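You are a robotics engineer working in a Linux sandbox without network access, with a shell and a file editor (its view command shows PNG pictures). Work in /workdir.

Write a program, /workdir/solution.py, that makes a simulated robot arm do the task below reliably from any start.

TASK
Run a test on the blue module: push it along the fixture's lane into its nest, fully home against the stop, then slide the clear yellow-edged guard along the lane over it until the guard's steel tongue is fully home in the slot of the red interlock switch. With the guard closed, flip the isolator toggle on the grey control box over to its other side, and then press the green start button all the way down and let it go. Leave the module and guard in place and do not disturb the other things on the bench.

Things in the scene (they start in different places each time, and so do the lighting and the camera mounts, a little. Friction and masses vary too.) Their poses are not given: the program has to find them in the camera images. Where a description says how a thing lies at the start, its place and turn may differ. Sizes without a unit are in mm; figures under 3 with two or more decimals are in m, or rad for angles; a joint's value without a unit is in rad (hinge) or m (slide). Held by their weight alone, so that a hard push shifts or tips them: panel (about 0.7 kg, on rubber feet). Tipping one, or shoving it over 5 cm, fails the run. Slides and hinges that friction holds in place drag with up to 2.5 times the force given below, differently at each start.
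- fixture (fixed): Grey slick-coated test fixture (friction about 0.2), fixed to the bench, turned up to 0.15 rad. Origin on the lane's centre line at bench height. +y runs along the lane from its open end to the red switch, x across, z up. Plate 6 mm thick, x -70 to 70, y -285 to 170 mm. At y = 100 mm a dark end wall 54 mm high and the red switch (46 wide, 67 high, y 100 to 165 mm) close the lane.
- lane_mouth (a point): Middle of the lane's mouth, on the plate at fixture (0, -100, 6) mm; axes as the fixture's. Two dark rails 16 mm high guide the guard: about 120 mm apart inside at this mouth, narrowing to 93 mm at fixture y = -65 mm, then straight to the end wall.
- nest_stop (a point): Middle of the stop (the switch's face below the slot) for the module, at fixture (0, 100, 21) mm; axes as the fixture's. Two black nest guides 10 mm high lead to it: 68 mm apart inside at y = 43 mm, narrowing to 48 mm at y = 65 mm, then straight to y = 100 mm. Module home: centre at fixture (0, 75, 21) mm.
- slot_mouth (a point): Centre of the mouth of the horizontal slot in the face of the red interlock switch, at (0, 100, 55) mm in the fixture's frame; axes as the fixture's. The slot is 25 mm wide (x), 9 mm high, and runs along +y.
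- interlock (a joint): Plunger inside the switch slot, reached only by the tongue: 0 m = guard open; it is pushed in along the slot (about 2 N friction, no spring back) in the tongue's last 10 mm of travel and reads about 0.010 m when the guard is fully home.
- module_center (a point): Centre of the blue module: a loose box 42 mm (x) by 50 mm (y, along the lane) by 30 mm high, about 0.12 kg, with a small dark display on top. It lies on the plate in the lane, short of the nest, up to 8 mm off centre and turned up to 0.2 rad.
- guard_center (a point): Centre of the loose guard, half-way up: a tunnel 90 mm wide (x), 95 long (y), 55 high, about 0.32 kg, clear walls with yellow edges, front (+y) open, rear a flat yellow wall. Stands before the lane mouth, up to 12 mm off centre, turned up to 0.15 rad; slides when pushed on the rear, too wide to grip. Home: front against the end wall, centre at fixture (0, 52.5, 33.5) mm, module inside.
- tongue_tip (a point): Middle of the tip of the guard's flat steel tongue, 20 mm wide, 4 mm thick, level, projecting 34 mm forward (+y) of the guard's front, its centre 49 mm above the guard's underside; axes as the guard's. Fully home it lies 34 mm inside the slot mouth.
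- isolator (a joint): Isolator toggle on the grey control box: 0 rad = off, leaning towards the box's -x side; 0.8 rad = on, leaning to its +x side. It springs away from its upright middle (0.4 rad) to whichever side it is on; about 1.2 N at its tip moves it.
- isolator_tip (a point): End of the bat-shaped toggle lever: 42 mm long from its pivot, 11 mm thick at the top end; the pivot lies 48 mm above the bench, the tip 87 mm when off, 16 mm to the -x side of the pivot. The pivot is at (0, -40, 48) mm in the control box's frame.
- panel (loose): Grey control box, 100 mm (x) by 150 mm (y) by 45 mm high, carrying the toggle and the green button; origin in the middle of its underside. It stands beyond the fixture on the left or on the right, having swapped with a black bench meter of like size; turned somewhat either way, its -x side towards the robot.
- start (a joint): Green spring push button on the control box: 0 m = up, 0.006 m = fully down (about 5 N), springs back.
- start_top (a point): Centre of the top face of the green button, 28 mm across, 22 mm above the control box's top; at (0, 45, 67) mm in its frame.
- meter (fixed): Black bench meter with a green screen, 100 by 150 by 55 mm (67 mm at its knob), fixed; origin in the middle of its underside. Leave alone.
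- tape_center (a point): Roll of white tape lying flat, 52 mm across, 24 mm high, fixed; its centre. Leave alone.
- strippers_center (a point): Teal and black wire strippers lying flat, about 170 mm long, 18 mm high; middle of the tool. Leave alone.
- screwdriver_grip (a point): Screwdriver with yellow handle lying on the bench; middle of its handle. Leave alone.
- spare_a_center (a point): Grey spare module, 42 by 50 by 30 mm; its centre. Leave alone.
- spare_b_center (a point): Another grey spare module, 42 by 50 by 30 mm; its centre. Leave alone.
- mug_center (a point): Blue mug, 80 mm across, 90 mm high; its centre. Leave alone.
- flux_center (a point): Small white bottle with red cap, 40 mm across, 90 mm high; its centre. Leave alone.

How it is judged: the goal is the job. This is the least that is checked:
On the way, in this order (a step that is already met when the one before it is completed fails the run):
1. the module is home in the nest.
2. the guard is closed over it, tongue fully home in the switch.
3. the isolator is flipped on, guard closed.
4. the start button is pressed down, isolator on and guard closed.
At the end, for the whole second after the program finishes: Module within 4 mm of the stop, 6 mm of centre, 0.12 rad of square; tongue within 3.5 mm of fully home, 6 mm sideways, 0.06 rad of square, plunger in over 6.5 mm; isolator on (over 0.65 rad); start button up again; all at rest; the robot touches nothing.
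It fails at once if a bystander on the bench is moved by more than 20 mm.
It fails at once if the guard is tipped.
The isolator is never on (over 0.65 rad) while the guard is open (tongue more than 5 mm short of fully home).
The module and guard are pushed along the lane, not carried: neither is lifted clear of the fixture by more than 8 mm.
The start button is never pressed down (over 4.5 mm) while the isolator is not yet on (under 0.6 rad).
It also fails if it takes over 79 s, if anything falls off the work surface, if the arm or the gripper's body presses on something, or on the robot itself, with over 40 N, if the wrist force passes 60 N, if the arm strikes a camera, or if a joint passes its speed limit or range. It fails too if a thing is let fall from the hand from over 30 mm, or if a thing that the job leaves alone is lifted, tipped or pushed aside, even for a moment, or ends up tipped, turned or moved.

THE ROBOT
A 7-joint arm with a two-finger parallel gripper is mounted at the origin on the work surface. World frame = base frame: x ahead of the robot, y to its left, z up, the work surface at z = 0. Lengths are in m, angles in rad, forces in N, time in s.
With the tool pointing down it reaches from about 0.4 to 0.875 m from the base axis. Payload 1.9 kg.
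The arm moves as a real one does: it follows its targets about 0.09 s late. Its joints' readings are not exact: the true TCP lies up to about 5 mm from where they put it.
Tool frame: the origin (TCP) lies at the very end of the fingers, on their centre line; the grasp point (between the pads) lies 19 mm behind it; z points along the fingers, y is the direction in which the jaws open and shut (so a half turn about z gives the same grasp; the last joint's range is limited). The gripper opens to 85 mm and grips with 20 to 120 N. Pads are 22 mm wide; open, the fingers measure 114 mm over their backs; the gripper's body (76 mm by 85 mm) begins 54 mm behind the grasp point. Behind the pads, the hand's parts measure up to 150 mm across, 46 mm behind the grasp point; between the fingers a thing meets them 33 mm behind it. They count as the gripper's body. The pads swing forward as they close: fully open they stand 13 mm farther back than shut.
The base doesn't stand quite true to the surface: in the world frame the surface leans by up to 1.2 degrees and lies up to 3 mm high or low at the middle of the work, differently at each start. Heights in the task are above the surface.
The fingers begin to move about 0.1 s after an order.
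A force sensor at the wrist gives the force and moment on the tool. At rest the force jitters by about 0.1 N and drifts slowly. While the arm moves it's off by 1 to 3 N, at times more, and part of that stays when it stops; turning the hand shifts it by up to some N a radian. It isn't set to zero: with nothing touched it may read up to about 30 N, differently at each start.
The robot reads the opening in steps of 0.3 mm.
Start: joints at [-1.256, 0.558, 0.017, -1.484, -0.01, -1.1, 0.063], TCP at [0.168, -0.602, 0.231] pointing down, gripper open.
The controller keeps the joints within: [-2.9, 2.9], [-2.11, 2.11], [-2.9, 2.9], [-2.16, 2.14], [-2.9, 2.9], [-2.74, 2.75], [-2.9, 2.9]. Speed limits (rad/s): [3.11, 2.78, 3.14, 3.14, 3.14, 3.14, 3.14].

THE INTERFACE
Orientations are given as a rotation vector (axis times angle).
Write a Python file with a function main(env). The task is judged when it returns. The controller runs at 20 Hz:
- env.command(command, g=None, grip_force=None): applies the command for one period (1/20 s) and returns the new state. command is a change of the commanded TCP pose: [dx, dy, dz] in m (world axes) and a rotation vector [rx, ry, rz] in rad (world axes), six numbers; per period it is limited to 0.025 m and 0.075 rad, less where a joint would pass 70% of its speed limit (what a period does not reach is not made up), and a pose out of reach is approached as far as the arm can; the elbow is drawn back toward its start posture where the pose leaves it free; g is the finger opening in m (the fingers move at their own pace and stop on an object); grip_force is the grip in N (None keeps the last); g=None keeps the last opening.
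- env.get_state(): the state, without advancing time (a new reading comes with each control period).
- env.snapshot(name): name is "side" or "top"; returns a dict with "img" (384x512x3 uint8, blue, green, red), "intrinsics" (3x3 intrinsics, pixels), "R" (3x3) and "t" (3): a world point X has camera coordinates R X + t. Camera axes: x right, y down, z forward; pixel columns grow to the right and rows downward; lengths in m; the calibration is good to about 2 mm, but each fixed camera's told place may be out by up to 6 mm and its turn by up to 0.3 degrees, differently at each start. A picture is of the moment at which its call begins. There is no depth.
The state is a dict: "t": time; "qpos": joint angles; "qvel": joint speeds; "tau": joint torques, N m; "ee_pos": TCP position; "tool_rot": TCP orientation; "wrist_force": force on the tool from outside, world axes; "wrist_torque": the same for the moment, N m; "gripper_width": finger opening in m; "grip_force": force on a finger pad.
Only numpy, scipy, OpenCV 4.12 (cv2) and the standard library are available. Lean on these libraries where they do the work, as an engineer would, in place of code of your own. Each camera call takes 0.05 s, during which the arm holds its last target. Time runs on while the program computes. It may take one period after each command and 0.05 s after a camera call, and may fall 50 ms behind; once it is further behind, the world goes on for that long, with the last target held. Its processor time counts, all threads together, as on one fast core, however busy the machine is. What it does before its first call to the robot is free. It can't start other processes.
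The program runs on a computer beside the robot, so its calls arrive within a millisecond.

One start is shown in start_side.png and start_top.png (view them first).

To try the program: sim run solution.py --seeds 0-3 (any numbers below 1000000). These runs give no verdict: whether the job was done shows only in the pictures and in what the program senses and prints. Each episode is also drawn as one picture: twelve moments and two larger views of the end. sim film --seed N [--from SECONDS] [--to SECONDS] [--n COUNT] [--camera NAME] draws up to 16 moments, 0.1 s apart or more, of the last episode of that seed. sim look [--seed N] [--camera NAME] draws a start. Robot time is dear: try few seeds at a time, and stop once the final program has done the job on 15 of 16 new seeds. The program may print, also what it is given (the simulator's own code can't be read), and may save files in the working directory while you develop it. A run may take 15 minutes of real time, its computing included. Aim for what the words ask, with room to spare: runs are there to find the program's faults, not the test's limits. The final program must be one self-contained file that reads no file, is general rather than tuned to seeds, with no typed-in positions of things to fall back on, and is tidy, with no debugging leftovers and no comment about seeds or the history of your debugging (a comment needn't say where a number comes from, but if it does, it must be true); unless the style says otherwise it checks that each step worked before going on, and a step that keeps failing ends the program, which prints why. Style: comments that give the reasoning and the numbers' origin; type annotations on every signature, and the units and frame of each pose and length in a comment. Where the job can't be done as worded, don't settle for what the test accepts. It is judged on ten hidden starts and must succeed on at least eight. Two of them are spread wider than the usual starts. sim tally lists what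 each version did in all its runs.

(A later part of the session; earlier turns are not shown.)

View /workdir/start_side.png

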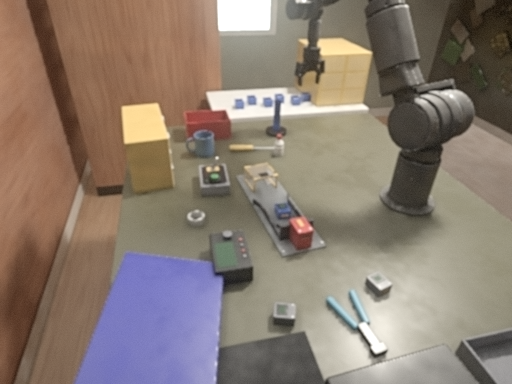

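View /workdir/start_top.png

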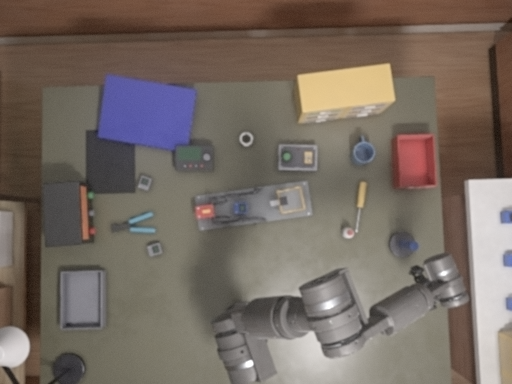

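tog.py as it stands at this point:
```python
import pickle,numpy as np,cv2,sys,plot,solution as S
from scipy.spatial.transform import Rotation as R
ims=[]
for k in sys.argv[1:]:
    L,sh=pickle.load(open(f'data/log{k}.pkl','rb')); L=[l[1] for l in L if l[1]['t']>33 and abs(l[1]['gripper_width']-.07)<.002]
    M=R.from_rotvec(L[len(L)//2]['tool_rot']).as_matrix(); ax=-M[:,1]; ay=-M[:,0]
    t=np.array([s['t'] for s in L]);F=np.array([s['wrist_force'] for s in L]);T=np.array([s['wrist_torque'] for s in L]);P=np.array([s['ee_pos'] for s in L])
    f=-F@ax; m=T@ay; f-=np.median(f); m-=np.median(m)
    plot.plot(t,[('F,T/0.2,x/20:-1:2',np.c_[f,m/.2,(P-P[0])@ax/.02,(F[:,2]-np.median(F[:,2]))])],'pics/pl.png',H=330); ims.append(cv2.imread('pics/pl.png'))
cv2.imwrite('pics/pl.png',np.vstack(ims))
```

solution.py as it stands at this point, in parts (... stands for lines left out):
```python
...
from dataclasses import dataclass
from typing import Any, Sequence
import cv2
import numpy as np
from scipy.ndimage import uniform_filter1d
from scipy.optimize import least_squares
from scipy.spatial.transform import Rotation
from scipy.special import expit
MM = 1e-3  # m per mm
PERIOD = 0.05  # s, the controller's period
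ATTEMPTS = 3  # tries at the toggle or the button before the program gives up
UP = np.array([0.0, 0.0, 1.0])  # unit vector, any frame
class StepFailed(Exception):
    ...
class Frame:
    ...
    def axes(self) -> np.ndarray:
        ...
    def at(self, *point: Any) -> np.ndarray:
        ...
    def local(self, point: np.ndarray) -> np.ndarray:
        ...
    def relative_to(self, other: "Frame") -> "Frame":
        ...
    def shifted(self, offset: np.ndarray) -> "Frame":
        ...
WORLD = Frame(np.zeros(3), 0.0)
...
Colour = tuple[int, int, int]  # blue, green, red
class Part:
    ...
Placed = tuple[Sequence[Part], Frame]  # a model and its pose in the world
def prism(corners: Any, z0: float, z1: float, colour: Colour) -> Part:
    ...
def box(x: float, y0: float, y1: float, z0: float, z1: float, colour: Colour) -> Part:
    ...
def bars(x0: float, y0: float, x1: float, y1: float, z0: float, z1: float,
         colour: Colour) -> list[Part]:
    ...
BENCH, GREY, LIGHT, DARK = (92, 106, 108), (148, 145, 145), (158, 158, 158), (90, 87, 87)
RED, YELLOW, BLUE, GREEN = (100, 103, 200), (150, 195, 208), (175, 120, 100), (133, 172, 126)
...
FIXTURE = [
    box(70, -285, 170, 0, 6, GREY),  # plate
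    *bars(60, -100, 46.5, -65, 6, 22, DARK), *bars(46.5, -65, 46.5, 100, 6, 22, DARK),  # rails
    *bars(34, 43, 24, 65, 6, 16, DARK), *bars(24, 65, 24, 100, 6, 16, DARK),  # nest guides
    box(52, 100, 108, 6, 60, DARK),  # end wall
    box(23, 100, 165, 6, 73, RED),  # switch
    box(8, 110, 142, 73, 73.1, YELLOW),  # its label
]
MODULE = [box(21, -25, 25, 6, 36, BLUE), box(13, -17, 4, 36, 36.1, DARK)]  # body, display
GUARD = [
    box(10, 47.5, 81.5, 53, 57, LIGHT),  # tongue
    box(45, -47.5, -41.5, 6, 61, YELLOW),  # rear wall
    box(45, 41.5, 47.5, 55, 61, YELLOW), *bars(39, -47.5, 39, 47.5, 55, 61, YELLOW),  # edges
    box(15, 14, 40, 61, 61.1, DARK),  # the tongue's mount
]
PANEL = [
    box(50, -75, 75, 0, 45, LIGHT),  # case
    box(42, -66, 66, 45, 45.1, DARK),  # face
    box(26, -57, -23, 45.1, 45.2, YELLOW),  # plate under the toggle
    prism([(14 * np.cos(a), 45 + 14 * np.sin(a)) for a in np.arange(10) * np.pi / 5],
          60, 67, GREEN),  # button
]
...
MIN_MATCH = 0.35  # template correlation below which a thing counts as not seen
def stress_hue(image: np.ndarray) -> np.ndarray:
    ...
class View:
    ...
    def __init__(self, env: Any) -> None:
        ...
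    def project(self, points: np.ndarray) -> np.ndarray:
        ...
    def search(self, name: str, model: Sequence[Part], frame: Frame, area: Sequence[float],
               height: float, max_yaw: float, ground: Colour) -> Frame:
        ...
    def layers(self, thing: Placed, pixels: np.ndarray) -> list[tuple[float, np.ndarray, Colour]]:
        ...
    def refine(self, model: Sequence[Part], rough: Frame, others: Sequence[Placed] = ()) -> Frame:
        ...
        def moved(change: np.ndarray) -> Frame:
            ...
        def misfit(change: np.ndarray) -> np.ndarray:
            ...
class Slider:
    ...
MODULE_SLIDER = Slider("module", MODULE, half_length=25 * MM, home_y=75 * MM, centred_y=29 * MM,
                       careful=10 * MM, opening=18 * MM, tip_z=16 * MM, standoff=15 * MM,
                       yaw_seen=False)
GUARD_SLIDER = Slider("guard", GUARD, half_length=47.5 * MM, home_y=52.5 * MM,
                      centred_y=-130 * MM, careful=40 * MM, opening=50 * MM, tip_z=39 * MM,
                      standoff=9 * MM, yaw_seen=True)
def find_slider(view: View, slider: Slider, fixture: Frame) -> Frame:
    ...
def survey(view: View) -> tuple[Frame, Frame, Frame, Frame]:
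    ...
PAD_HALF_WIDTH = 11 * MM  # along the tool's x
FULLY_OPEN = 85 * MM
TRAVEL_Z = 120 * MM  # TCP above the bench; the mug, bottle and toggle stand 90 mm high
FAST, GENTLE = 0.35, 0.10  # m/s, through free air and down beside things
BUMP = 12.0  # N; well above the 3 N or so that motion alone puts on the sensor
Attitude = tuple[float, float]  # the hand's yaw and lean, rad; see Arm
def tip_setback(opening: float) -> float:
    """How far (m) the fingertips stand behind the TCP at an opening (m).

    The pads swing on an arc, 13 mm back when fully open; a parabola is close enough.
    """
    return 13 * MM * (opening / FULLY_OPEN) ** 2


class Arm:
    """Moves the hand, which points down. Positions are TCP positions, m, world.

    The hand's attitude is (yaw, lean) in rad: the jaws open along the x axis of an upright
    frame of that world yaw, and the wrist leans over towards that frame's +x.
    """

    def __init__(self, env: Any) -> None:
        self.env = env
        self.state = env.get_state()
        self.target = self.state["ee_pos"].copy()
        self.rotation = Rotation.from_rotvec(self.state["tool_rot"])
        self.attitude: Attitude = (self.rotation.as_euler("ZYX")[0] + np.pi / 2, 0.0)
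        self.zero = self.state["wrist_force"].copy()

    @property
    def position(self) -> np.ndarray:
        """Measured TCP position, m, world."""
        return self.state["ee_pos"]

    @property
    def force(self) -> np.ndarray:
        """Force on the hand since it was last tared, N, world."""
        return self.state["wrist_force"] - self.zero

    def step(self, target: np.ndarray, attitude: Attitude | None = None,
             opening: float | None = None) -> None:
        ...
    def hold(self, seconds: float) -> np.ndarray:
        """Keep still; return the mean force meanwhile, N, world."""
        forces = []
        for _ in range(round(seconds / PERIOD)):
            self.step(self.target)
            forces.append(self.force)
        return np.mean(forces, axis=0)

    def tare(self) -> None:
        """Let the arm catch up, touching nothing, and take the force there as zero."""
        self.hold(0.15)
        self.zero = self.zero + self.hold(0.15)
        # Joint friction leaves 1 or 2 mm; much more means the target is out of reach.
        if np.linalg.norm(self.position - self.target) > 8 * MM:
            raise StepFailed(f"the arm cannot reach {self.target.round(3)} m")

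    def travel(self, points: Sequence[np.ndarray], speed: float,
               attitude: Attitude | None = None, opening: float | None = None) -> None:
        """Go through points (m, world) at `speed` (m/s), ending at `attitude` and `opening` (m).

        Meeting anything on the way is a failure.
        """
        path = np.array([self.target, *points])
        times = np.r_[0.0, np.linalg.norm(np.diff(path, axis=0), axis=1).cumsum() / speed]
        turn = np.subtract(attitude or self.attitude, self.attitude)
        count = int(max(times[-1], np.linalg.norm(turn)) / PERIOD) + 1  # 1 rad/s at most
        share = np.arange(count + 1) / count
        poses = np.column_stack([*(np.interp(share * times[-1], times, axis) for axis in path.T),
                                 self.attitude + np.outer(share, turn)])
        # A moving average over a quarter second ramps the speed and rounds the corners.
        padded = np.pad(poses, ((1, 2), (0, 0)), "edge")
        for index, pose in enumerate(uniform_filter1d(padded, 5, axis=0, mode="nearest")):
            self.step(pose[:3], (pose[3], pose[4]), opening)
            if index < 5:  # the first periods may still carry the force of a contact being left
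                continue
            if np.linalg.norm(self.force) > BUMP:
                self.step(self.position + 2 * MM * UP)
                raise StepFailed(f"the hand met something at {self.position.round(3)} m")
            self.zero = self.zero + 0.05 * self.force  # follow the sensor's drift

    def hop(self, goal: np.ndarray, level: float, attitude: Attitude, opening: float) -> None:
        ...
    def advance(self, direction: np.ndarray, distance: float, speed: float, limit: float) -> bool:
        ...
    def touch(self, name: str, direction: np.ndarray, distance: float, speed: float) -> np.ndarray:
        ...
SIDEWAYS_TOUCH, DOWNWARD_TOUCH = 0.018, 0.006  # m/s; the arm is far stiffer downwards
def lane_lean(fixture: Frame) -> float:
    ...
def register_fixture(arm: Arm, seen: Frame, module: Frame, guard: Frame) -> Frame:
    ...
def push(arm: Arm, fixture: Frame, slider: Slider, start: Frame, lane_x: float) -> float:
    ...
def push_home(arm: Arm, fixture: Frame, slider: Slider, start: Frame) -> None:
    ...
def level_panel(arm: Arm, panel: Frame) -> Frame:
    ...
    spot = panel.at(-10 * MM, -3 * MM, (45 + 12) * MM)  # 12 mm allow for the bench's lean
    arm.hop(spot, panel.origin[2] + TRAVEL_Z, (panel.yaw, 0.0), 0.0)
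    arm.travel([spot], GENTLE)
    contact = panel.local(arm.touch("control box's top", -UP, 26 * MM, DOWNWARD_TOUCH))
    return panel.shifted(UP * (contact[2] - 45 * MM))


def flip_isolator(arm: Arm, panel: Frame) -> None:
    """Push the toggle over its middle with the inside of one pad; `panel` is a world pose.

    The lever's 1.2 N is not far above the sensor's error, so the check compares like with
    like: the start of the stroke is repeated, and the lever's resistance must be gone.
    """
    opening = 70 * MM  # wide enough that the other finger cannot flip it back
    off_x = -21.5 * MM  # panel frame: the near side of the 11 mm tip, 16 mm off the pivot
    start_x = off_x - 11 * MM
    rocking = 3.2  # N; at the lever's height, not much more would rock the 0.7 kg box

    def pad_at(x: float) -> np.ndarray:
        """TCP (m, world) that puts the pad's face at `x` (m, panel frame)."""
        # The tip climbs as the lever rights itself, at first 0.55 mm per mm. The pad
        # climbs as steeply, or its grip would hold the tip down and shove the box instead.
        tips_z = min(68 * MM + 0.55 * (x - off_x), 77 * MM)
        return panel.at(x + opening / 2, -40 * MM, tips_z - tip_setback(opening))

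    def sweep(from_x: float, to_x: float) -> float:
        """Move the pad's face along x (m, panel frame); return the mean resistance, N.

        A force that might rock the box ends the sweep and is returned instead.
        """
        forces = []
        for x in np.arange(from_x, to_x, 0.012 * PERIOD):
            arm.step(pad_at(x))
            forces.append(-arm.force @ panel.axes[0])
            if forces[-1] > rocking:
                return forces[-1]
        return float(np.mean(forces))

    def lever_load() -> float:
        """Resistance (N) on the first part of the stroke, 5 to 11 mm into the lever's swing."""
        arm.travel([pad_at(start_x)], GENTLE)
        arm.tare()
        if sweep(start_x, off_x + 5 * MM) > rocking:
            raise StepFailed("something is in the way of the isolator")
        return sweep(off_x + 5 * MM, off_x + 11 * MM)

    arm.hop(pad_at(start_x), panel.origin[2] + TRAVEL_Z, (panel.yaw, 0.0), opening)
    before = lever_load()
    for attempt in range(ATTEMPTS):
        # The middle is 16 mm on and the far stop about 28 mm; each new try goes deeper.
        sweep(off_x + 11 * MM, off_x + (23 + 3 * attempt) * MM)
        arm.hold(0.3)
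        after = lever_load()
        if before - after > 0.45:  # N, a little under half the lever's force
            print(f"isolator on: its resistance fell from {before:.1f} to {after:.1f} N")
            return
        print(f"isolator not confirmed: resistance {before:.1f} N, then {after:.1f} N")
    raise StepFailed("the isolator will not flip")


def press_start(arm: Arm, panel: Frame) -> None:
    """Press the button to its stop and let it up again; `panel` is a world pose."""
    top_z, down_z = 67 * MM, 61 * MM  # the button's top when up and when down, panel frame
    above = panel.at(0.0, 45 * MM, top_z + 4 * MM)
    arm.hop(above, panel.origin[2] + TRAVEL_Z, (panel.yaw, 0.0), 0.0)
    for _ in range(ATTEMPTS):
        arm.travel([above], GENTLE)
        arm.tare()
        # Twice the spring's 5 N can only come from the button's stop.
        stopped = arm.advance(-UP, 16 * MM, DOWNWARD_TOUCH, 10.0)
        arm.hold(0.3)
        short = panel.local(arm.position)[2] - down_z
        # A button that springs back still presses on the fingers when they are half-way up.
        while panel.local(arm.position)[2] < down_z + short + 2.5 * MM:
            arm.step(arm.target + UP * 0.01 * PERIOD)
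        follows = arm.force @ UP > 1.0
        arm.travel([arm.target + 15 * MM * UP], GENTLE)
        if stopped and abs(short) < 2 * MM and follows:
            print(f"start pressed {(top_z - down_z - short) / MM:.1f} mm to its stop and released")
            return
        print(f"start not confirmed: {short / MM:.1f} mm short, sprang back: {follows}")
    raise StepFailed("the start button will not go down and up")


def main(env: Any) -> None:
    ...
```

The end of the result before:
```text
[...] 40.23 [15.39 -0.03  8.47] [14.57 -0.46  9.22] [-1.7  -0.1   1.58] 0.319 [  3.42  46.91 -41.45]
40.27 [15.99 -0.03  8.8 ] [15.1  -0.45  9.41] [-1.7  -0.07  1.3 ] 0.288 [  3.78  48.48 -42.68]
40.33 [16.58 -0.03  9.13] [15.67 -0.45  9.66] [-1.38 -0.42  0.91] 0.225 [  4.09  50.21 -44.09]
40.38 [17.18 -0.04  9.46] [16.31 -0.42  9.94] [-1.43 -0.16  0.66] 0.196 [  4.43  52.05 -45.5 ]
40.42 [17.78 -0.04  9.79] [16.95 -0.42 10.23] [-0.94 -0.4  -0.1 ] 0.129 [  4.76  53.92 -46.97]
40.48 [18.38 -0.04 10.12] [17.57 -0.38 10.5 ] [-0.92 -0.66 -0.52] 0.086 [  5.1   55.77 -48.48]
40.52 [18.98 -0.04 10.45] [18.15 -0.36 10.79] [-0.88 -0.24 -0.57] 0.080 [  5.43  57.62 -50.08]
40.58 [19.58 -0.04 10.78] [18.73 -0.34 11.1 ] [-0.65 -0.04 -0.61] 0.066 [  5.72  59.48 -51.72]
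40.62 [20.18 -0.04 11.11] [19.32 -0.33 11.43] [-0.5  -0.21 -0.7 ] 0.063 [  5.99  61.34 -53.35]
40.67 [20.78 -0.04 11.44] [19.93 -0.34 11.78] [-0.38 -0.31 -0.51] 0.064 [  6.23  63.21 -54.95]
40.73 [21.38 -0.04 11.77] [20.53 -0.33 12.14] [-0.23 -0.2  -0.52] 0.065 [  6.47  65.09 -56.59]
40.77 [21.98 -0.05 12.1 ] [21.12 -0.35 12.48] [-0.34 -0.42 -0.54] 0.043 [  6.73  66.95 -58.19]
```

```bash
cd /workdir; python3 - <<'E'
s=open('solution.py').read()
def rep(a,b):
    global s
    assert s.count(a)==1,a
    s=s.replace(a,b)
rep('''        self.zero = self.state["wrist_force"].copy()
''','''        self.zero = np.r_[self.state["wrist_force"], self.state["wrist_torque"]]
''')
rep('''    @property
    def force(self) -> np.ndarray:
        """Force on the hand since it was last tared, N, world."""
        return self.state["wrist_force"] - self.zero
''','''    @property
    def wrench(self) -> np.ndarray:
        """Force (N) and moment (N m) at the wrist since it was last tared, world axes."""
        return np.r_[self.state["wrist_force"], self.state["wrist_torque"]] - self.zero

    @property
    def force(self) -> np.ndarray:
        """The force in `wrench`, N, world axes."""
        return self.wrench[:3]
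''')
rep('''        """Keep still; return the mean force meanwhile, N, world."""
        forces = []
        for _ in range(round(seconds / PERIOD)):
            self.step(self.target)
            forces.append(self.force)
        return np.mean(forces, axis=0)
''','''        """Keep still; return the mean `wrench` meanwhile."""
        readings = []
        for _ in range(round(seconds / PERIOD)):
            self.step(self.target)
            readings.append(self.wrench)
        return np.mean(readings, axis=0)
''')
rep("take the force there as zero","take the wrench there as zero")
rep("self.zero = self.zero + self.hold(0.15)","self.zero = self.zero + self.hold(0.25)")
rep("0.05 * self.force  #","0.05 * self.wrench  #")
a=s.index("def flip_isolator"); b=s.index("def press_start")
s=s[:a]+'''def flip_isolator(arm: Arm, panel: Frame) -> None:
    """Push the toggle over its middle with the inside of one pad; `panel` is a world pose.

    As a check, the first part of the stroke is made again: the lever must be gone from it.
    """
    opening = 70 * MM  # wide enough that the other finger cannot flip it back
    off_x = -21.5 * MM  # panel frame: the near side of the 11 mm tip, 16 mm off the pivot
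    start_x, check_x = off_x - 11 * MM, off_x + 11 * MM  # both well short of the middle

    def pad_at(x: float) -> np.ndarray:
        """TCP (m, world) that puts the pad's face at `x` (m, panel frame)."""
        # The tip climbs as the lever rights itself, at first 0.55 mm per mm. The pad
        # climbs more steeply, or its grip would hold the tip down and shove the box.
        tips_z = min(66 * MM + 0.85 * (x - off_x), 77 * MM)
        return panel.at(x + opening / 2, -40 * MM, tips_z - tip_setback(opening))

    def sweep(from_x: float, to_x: float) -> list[float]:
        """Move the pad's face along x (m, panel frame); return the resisting moments, N m."""
        moments = []
        for x in np.arange(from_x, to_x, 0.012 * PERIOD):
            arm.step(pad_at(x))
            moments.append(arm.wrench[3:] @ panel.axes[1])
            if -arm.force @ panel.axes[0] > 3.5:  # N; more would rock the 0.7 kg box
                break
        return moments

    def feel_lever() -> float:
        """The largest sustained moment (N m) met on the first part of the stroke."""
        arm.travel([pad_at(start_x)], GENTLE)
        arm.tare()
        return float(uniform_filter1d(sweep(start_x, check_x), 6).max())

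    # The wrist's moment shows the light lever far more cleanly than its force does:
    # measured, 0.11 N m or more with the lever there and about 0.03 N m without.
    felt = 0.065  # N m
    arm.hop(pad_at(start_x), panel.origin[2] + TRAVEL_Z, (panel.yaw, 0.0), opening)
    before = feel_lever()
    if before < felt:
        raise StepFailed(f"did not feel the isolator on its off side ({before:.3f} N m)")
    for attempt in range(ATTEMPTS):
        # The middle is 16 mm on and the far stop about 28 mm; each new try goes deeper.
        reached_x = panel.local(arm.target)[0] - opening / 2
        sweep(reached_x, off_x + (23 + 3 * attempt) * MM)
        arm.hold(0.3)
        after = feel_lever()
        if after < felt:
            print(f"isolator on: its resistance fell from {before:.3f} to {after:.3f} N m")
            return
        print(f"isolator not on: it still resists with {after:.3f} N m")
    raise StepFailed("the isolator will not flip")


'''+s[b:]
open('solution.py','w').write(s)
E
python3 - <<'E'
import pickle,numpy as np
from scipy.spatial.transform import Rotation as R
from scipy.ndimage import uniform_filter1d as u
for k in('024036','040644','057281','003786'):
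    A,sh=pickle.load(open(f'/workdir/data/log{k}.pkl','rb')); A=[l for l in A if l[1]['t']>33 and abs(l[1]['gripper_width']-.07)<.002]
    M=R.from_rotvec(A[len(A)//2][1]['tool_rot']).as_matrix(); m=np.array([l[1]['wrist_torque']@-M[:,0] for l in A]); d=np.array([l[0][:3]@-M[:,1] for l in A])
    st=[i for i in range(8,len(A)-36) if abs(d[i-6:i]).max()<1e-9 and abs(d[i]-.0006)<2e-5]
    print(k,[round(u(m[i:i+36]-m[i-5:i].mean(),6).max(),3) for i in st])
E
cat solution.py devtail.py > dev.py; sim run dev.py --seeds 1000-1001;python3 tog.py 024036 057281
```

View /workdir/pics/pl.png

```text
024036 [np.float64(0.423), np.float64(0.004)]
040644 [np.float64(0.288), np.float64(0.003)]
057281 [np.float64(0.136), np.float64(0.004)]
003786 [np.float64(0.128), np.float64(0.01)]
seed 1000: ran (54.04 s, 0.69 s of it while the program computed)
  peaks (forces smoothed over 0.04 s; joint_speed as a share of its limit): {'wrist_N': 16.23, 'joint_speed': 0.28}
  printed:
    fixture touched at [-2.  -6.7  0.1] mm from where it was seen
    module home: stopped 0.8 mm short
    guard home: stopped 0.6 mm short
    isolator on: its resistance fell from 0.110 to 0.011 N m
    start pressed 6.8 mm to its stop and released
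    test started
    log 024036
seed 1001: ran (55.88 s, 0.63 s of it while the program computed)
  peaks (forces smoothed over 0.04 s; joint_speed as a share of its limit): {'wrist_N': 16.12, 'joint_speed': 0.31}
  printed:
    fixture touched at [ 1.3 -0.6  0. ] mm from where it was seen
    module home: stopped -0.2 mm short
    guard home: stopped 0.3 mm short
    isolator on: its resistance fell from 0.139 to 0.006 N m
    start pressed 6.1 mm to its stop and released
    test started
    log 057281
seed 1000 drawn, picture: /workdir/pics/film_19_1000.png
seed 1001 drawn, picture: /workdir/pics/film_19_1001.png
2 run
```

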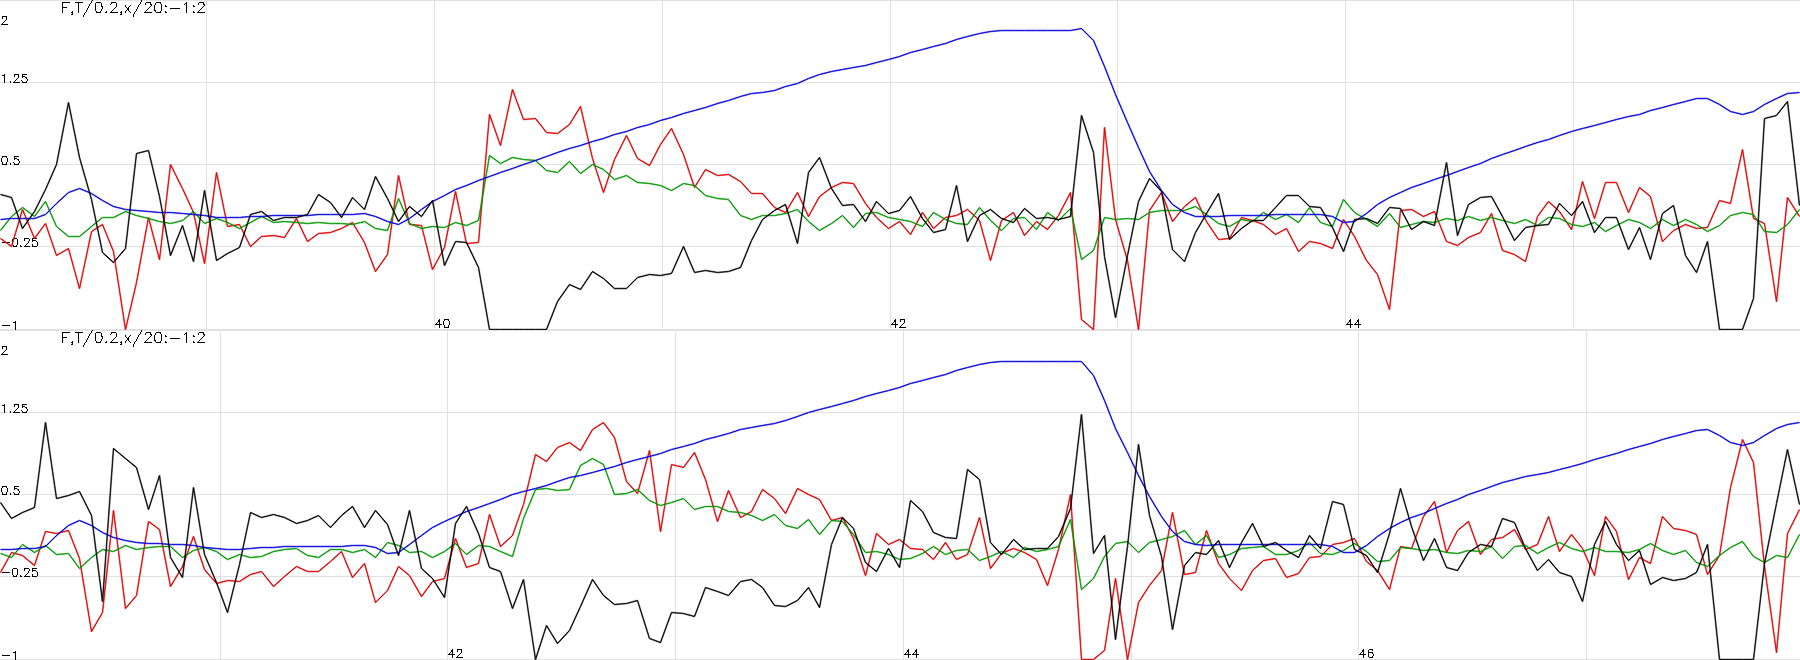

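```bash
cd /workdir; sed -i 's/measured, 0.11 N m or more with the lever there and about 0.03 N m without./measured, about 0.12 N m with the lever there and 0.01 N m without./; s/felt = 0.065  # N m/felt = 0.055  # N m/; s/(23 + 3 \* attempt)/(22 + 3 * attempt)/' solution.py; sim run solution.py --seeds 2000-2003; sim run solution.py --seeds 2004-2007
```

```text
seed 2000: ran (53.99 s, 0.74 s of it while the program computed)
  peaks (forces smoothed over 0.04 s; joint_speed as a share of its limit): {'wrist_N': 19.55, 'joint_speed': 0.27}
  printed:
    fixture touched at [-1.1 -2.3  4. ] mm from where it was seen
    module home: stopped 0.7 mm short
    guard home: stopped 0.5 mm short
    isolator on: its resistance fell from 0.109 to 0.005 N m
    start pressed 7.1 mm to its stop and released
    test started
seed 2001: ran (54.37 s, 0.77 s of it while the program computed)
  peaks (forces smoothed over 0.04 s; joint_speed as a share of its limit): {'wrist_N': 17.19, 'joint_speed': 0.26}
  printed:
    fixture touched at [ 2.8 -6.5 -1.3] mm from where it was seen
    module home: stopped 0.8 mm short
    guard home: stopped 0.7 mm short
    isolator on: its resistance fell from 0.124 to 0.003 N m
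    start pressed 7.2 mm to its stop and released
    test started
seed 2002: ran (54.39 s, 0.74 s of it while the program computed)
  peaks (forces smoothed over 0.04 s; joint_speed as a share of its limit): {'wrist_N': 15.48, 'joint_speed': 0.27}
  printed:
    fixture touched at [ 3.1 -8.2  3.7] mm from where it was seen
    module home: stopped 0.1 mm short
    guard home: stopped 0.2 mm short
    isolator on: its resistance fell from 0.119 to 0.013 N m
    start pressed 6.4 mm to its stop and released
    test started
seed 2003: ran (55.13 s, 0.78 s of it while the program computed)
  peaks (forces smoothed over 0.04 s; joint_speed as a share of its limit): {'wrist_N': 17.67, 'joint_speed': 0.24}
  printed:
    fixture touched at [ 7.8 -5.4 -2. ] mm from where it was seen
    module home: stopped 0.4 mm short
    guard home: stopped 0.6 mm short
    isolator on: its resistance fell from 0.112 to 0.012 N m
    start pressed 6.6 mm to its stop and released
    test started
seed 2000 drawn, picture: /workdir/pics/film_23_2000.png
seed 2001 drawn, picture: /workdir/pics/film_23_2001.png
seed 2002 drawn, picture: /workdir/pics/film_23_2002.png
seed 2003 drawn, picture: /workdir/pics/film_23_2003.png
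4 run
seed 2004: ran (53.55 s, 0.65 s of it while the program computed)
  peaks (forces smoothed over 0.04 s; joint_speed as a share of its limit): {'wrist_N': 16.13, 'joint_speed': 0.3}
  printed:
    fixture touched at [ 2.7 -5.9  3.4] mm from where it was seen
    module home: stopped 0.2 mm short
    guard home: stopped 0.8 mm short
    isolator on: its resistance fell from 0.107 to 0.010 N m
    start pressed 6.1 mm to its stop and released
    test started
seed 2005: ran (53.48 s, 0.68 s of it while the program computed)
  peaks (forces smoothed over 0.04 s; joint_speed as a share of its limit): {'wrist_N': 15.3, 'joint_speed': 0.32}
  printed:
    fixture touched at [ 2.8 -8.6 -0.6] mm from where it was seen
    module home: stopped -0.3 mm short
    guard home: stopped 0.4 mm short
    isolator on: its resistance fell from 0.111 to 0.010 N m
    start pressed 5.5 mm to its stop and released
    test started
seed 2006: ran (53.73 s, 0.72 s of it while the program computed)
  peaks (forces smoothed over 0.04 s; joint_speed as a share of its limit): {'wrist_N': 15.62, 'joint_speed': 0.25}
  printed:
    fixture touched at [-9.7 -2.1 -0.6] mm from where it was seen
    module home: stopped 0.3 mm short
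    guard home: stopped 0.5 mm short
    isolator on: its resistance fell from 0.109 to 0.011 N m
    start pressed 6.2 mm to its stop and released
    test started
seed 2007: ran (54.01 s, 0.71 s of it while the program computed)
  peaks (forces smoothed over 0.04 s; joint_speed as a share of its limit): {'wrist_N': 21.69, 'joint_speed': 0.28}
  printed:
    fixture touched at [ 1.  -5.4  0.5] mm from where it was seen
    module home: stopped -0.2 mm short
    guard home: stopped 0.3 mm short
    isolator on: its resistance fell from 0.117 to 0.009 N m
    start pressed 5.6 mm to its stop and released
    test started
seed 2004 drawn, picture: /workdir/pics/film_27_2004.png
seed 2005 drawn, picture: /workdir/pics/film_27_2005.png
seed 2006 drawn, picture: /workdir/pics/film_27_2006.png
seed 2007 drawn, picture: /workdir/pics/film_27_2007.png
4 run
```

```bash
cd /workdir; sim run solution.py --seeds 2008-2011 | grep -v drawn; sim run solution.py --seeds 2012-2015 | grep -v drawn; sim tally | tail -3; python3 - <<'E'
import cv2,numpy as np,glob
o=[]
for s in range(2000,2016):
    im=cv2.imread(glob.glob(f'pics/film_*_{s}.png')[0]); c=cv2.resize(im[850:1000,800:1000],None,fx=2.4,fy=2.4,interpolation=cv2.INTER_CUBIC); cv2.putText(c,str(s),(4,18),0,.6,(0,255,255),2); o.append(c)
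cv2.imwrite('pics/m.png',np.vstack([np.hstack(o[i:i+4]) for i in range(0,16,4)]))
E
```

View /workdir/pics/m.png

```text
seed 2008: ran (54.81 s, 0.76 s of it while the program computed)
  peaks (forces smoothed over 0.04 s; joint_speed as a share of its limit): {'wrist_N': 15.42, 'joint_speed': 0.29}
  printed:
    fixture touched at [ 5.5  1.3 -0.2] mm from where it was seen
    module home: stopped -0.1 mm short
    guard home: stopped 0.2 mm short
    isolator on: its resistance fell from 0.161 to 0.023 N m
    start pressed 6.1 mm to its stop and released
    test started
seed 2009: ran (54.01 s, 0.71 s of it while the program computed)
  peaks (forces smoothed over 0.04 s; joint_speed as a share of its limit): {'wrist_N': 17.24, 'joint_speed': 0.27}
  printed:
    fixture touched at [  9.7 -12.6   2.9] mm from where it was seen
    module home: stopped -0.1 mm short
    guard home: stopped 0.3 mm short
    isolator on: its resistance fell from 0.097 to 0.007 N m
    start pressed 5.9 mm to its stop and released
    test started
seed 2010: ran (55.44 s, 0.79 s of it while the program computed)
  peaks (forces smoothed over 0.04 s; joint_speed as a share of its limit): {'wrist_N': 16.14, 'joint_speed': 0.26}
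  printed:
    fixture touched at [12.2 -7.  -1.6] mm from where it was seen
    module home: stopped 0.1 mm short
    guard home: stopped 0.6 mm short
    isolator on: its resistance fell from 0.105 to 0.018 N m
    start pressed 6.1 mm to its stop and released
    test started
seed 2011: ran (54.94 s, 0.69 s of it while the program computed)
  peaks (forces smoothed over 0.04 s; joint_speed as a share of its limit): {'wrist_N': 20.13, 'joint_speed': 0.27}
  printed:
    fixture touched at [0.5 1.3 1.3] mm from where it was seen
    module home: stopped -0.2 mm short
    guard home: stopped 0.2 mm short
    isolator on: its resistance fell from 0.125 to 0.014 N m
    start pressed 6.0 mm to its stop and released
    test started
4 run
seed 2012: ran (54.9 s, 0.65 s of it while the program computed)
  peaks (forces smoothed over 0.04 s; joint_speed as a share of its limit): {'wrist_N': 16.51, 'joint_speed': 0.31}
  printed:
    fixture touched at [11.1  2.6  1.6] mm from where it was seen
    module home: stopped 0.7 mm short
    guard home: stopped 0.6 mm short
    isolator on: its resistance fell from 0.134 to 0.010 N m
    start pressed 6.9 mm to its stop and released
    test started
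seed 2013: ran (54.43 s, 0.73 s of it while the program computed)
  peaks (forces smoothed over 0.04 s; joint_speed as a share of its limit): {'wrist_N': 15.32, 'joint_speed': 0.3}
  printed:
    fixture touched at [3.  1.9 4.7] mm from where it was seen
    module home: stopped 0.4 mm short
    guard home: stopped 0.4 mm short
    isolator on: its resistance fell from 0.147 to 0.022 N m
    start pressed 6.4 mm to its stop and released
    test started
seed 2014: ran (54.06 s, 0.81 s of it while the program computed)
  peaks (forces smoothed over 0.04 s; joint_speed as a share of its limit): {'wrist_N': 16.76, 'joint_speed': 0.28}
  printed:
    fixture touched at [ 6.9 -0.5  0.2] mm from where it was seen
    module home: stopped -0.5 mm short
    guard home: stopped 0.1 mm short
    isolator on: its resistance fell from 0.110 to 0.006 N m
    start pressed 5.4 mm to its stop and released
    test started
seed 2015: ran (54.75 s, 0.6 s of it while the program computed)
  peaks (forces smoothed over 0.04 s; joint_speed as a share of its limit): {'wrist_N': 15.04, 'joint_speed': 0.24}
  printed:
    fixture touched at [-3.6 -2.   1.6] mm from where it was seen
    module home: stopped 0.9 mm short
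    guard home: stopped 0.7 mm short
    isolator on: its resistance fell from 0.115 to 0.010 N m
    start pressed 7.2 mm to its stop and released
    test started
4 run
version 9, dev.py: 2 runs, on seeds 1000-1001; peak wrist force 17 N, highest fall 0 mm, largest shift of a thing to be left alone 0 mm
version 10, dev.py: 2 runs, on seeds 1000-1001; peak wrist force 16 N, highest fall 0 mm, largest shift of a thing to be left alone 0 mm
version 11, solution.py as it stands: 16 runs, on seeds 2000-2015; peak wrist force 22 N, highest fall 0 mm, largest shift of a thing to be left alone 0 mm
```

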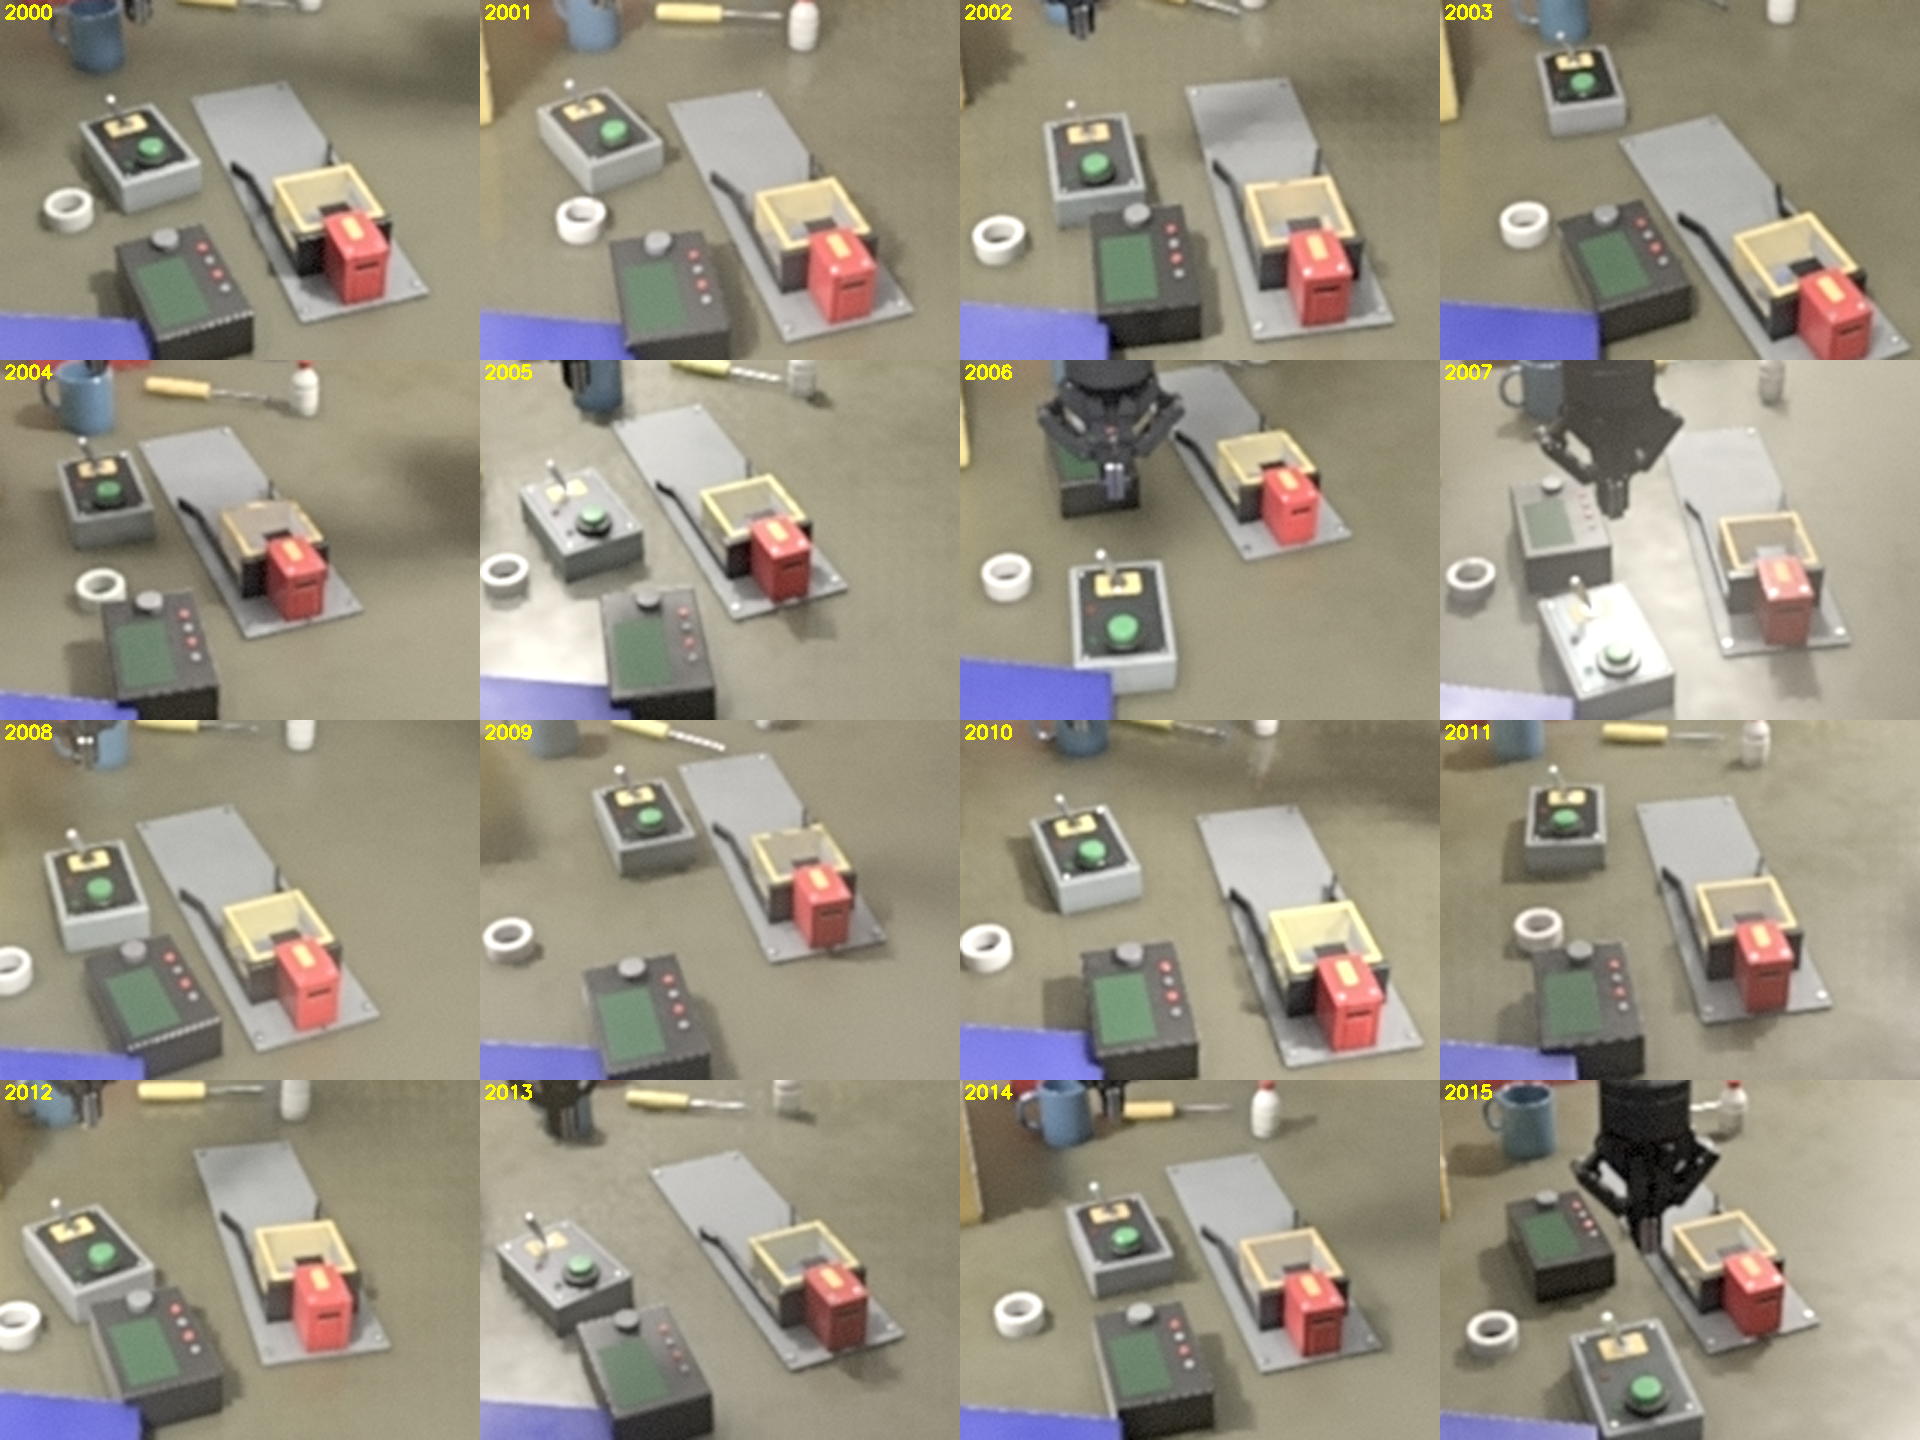

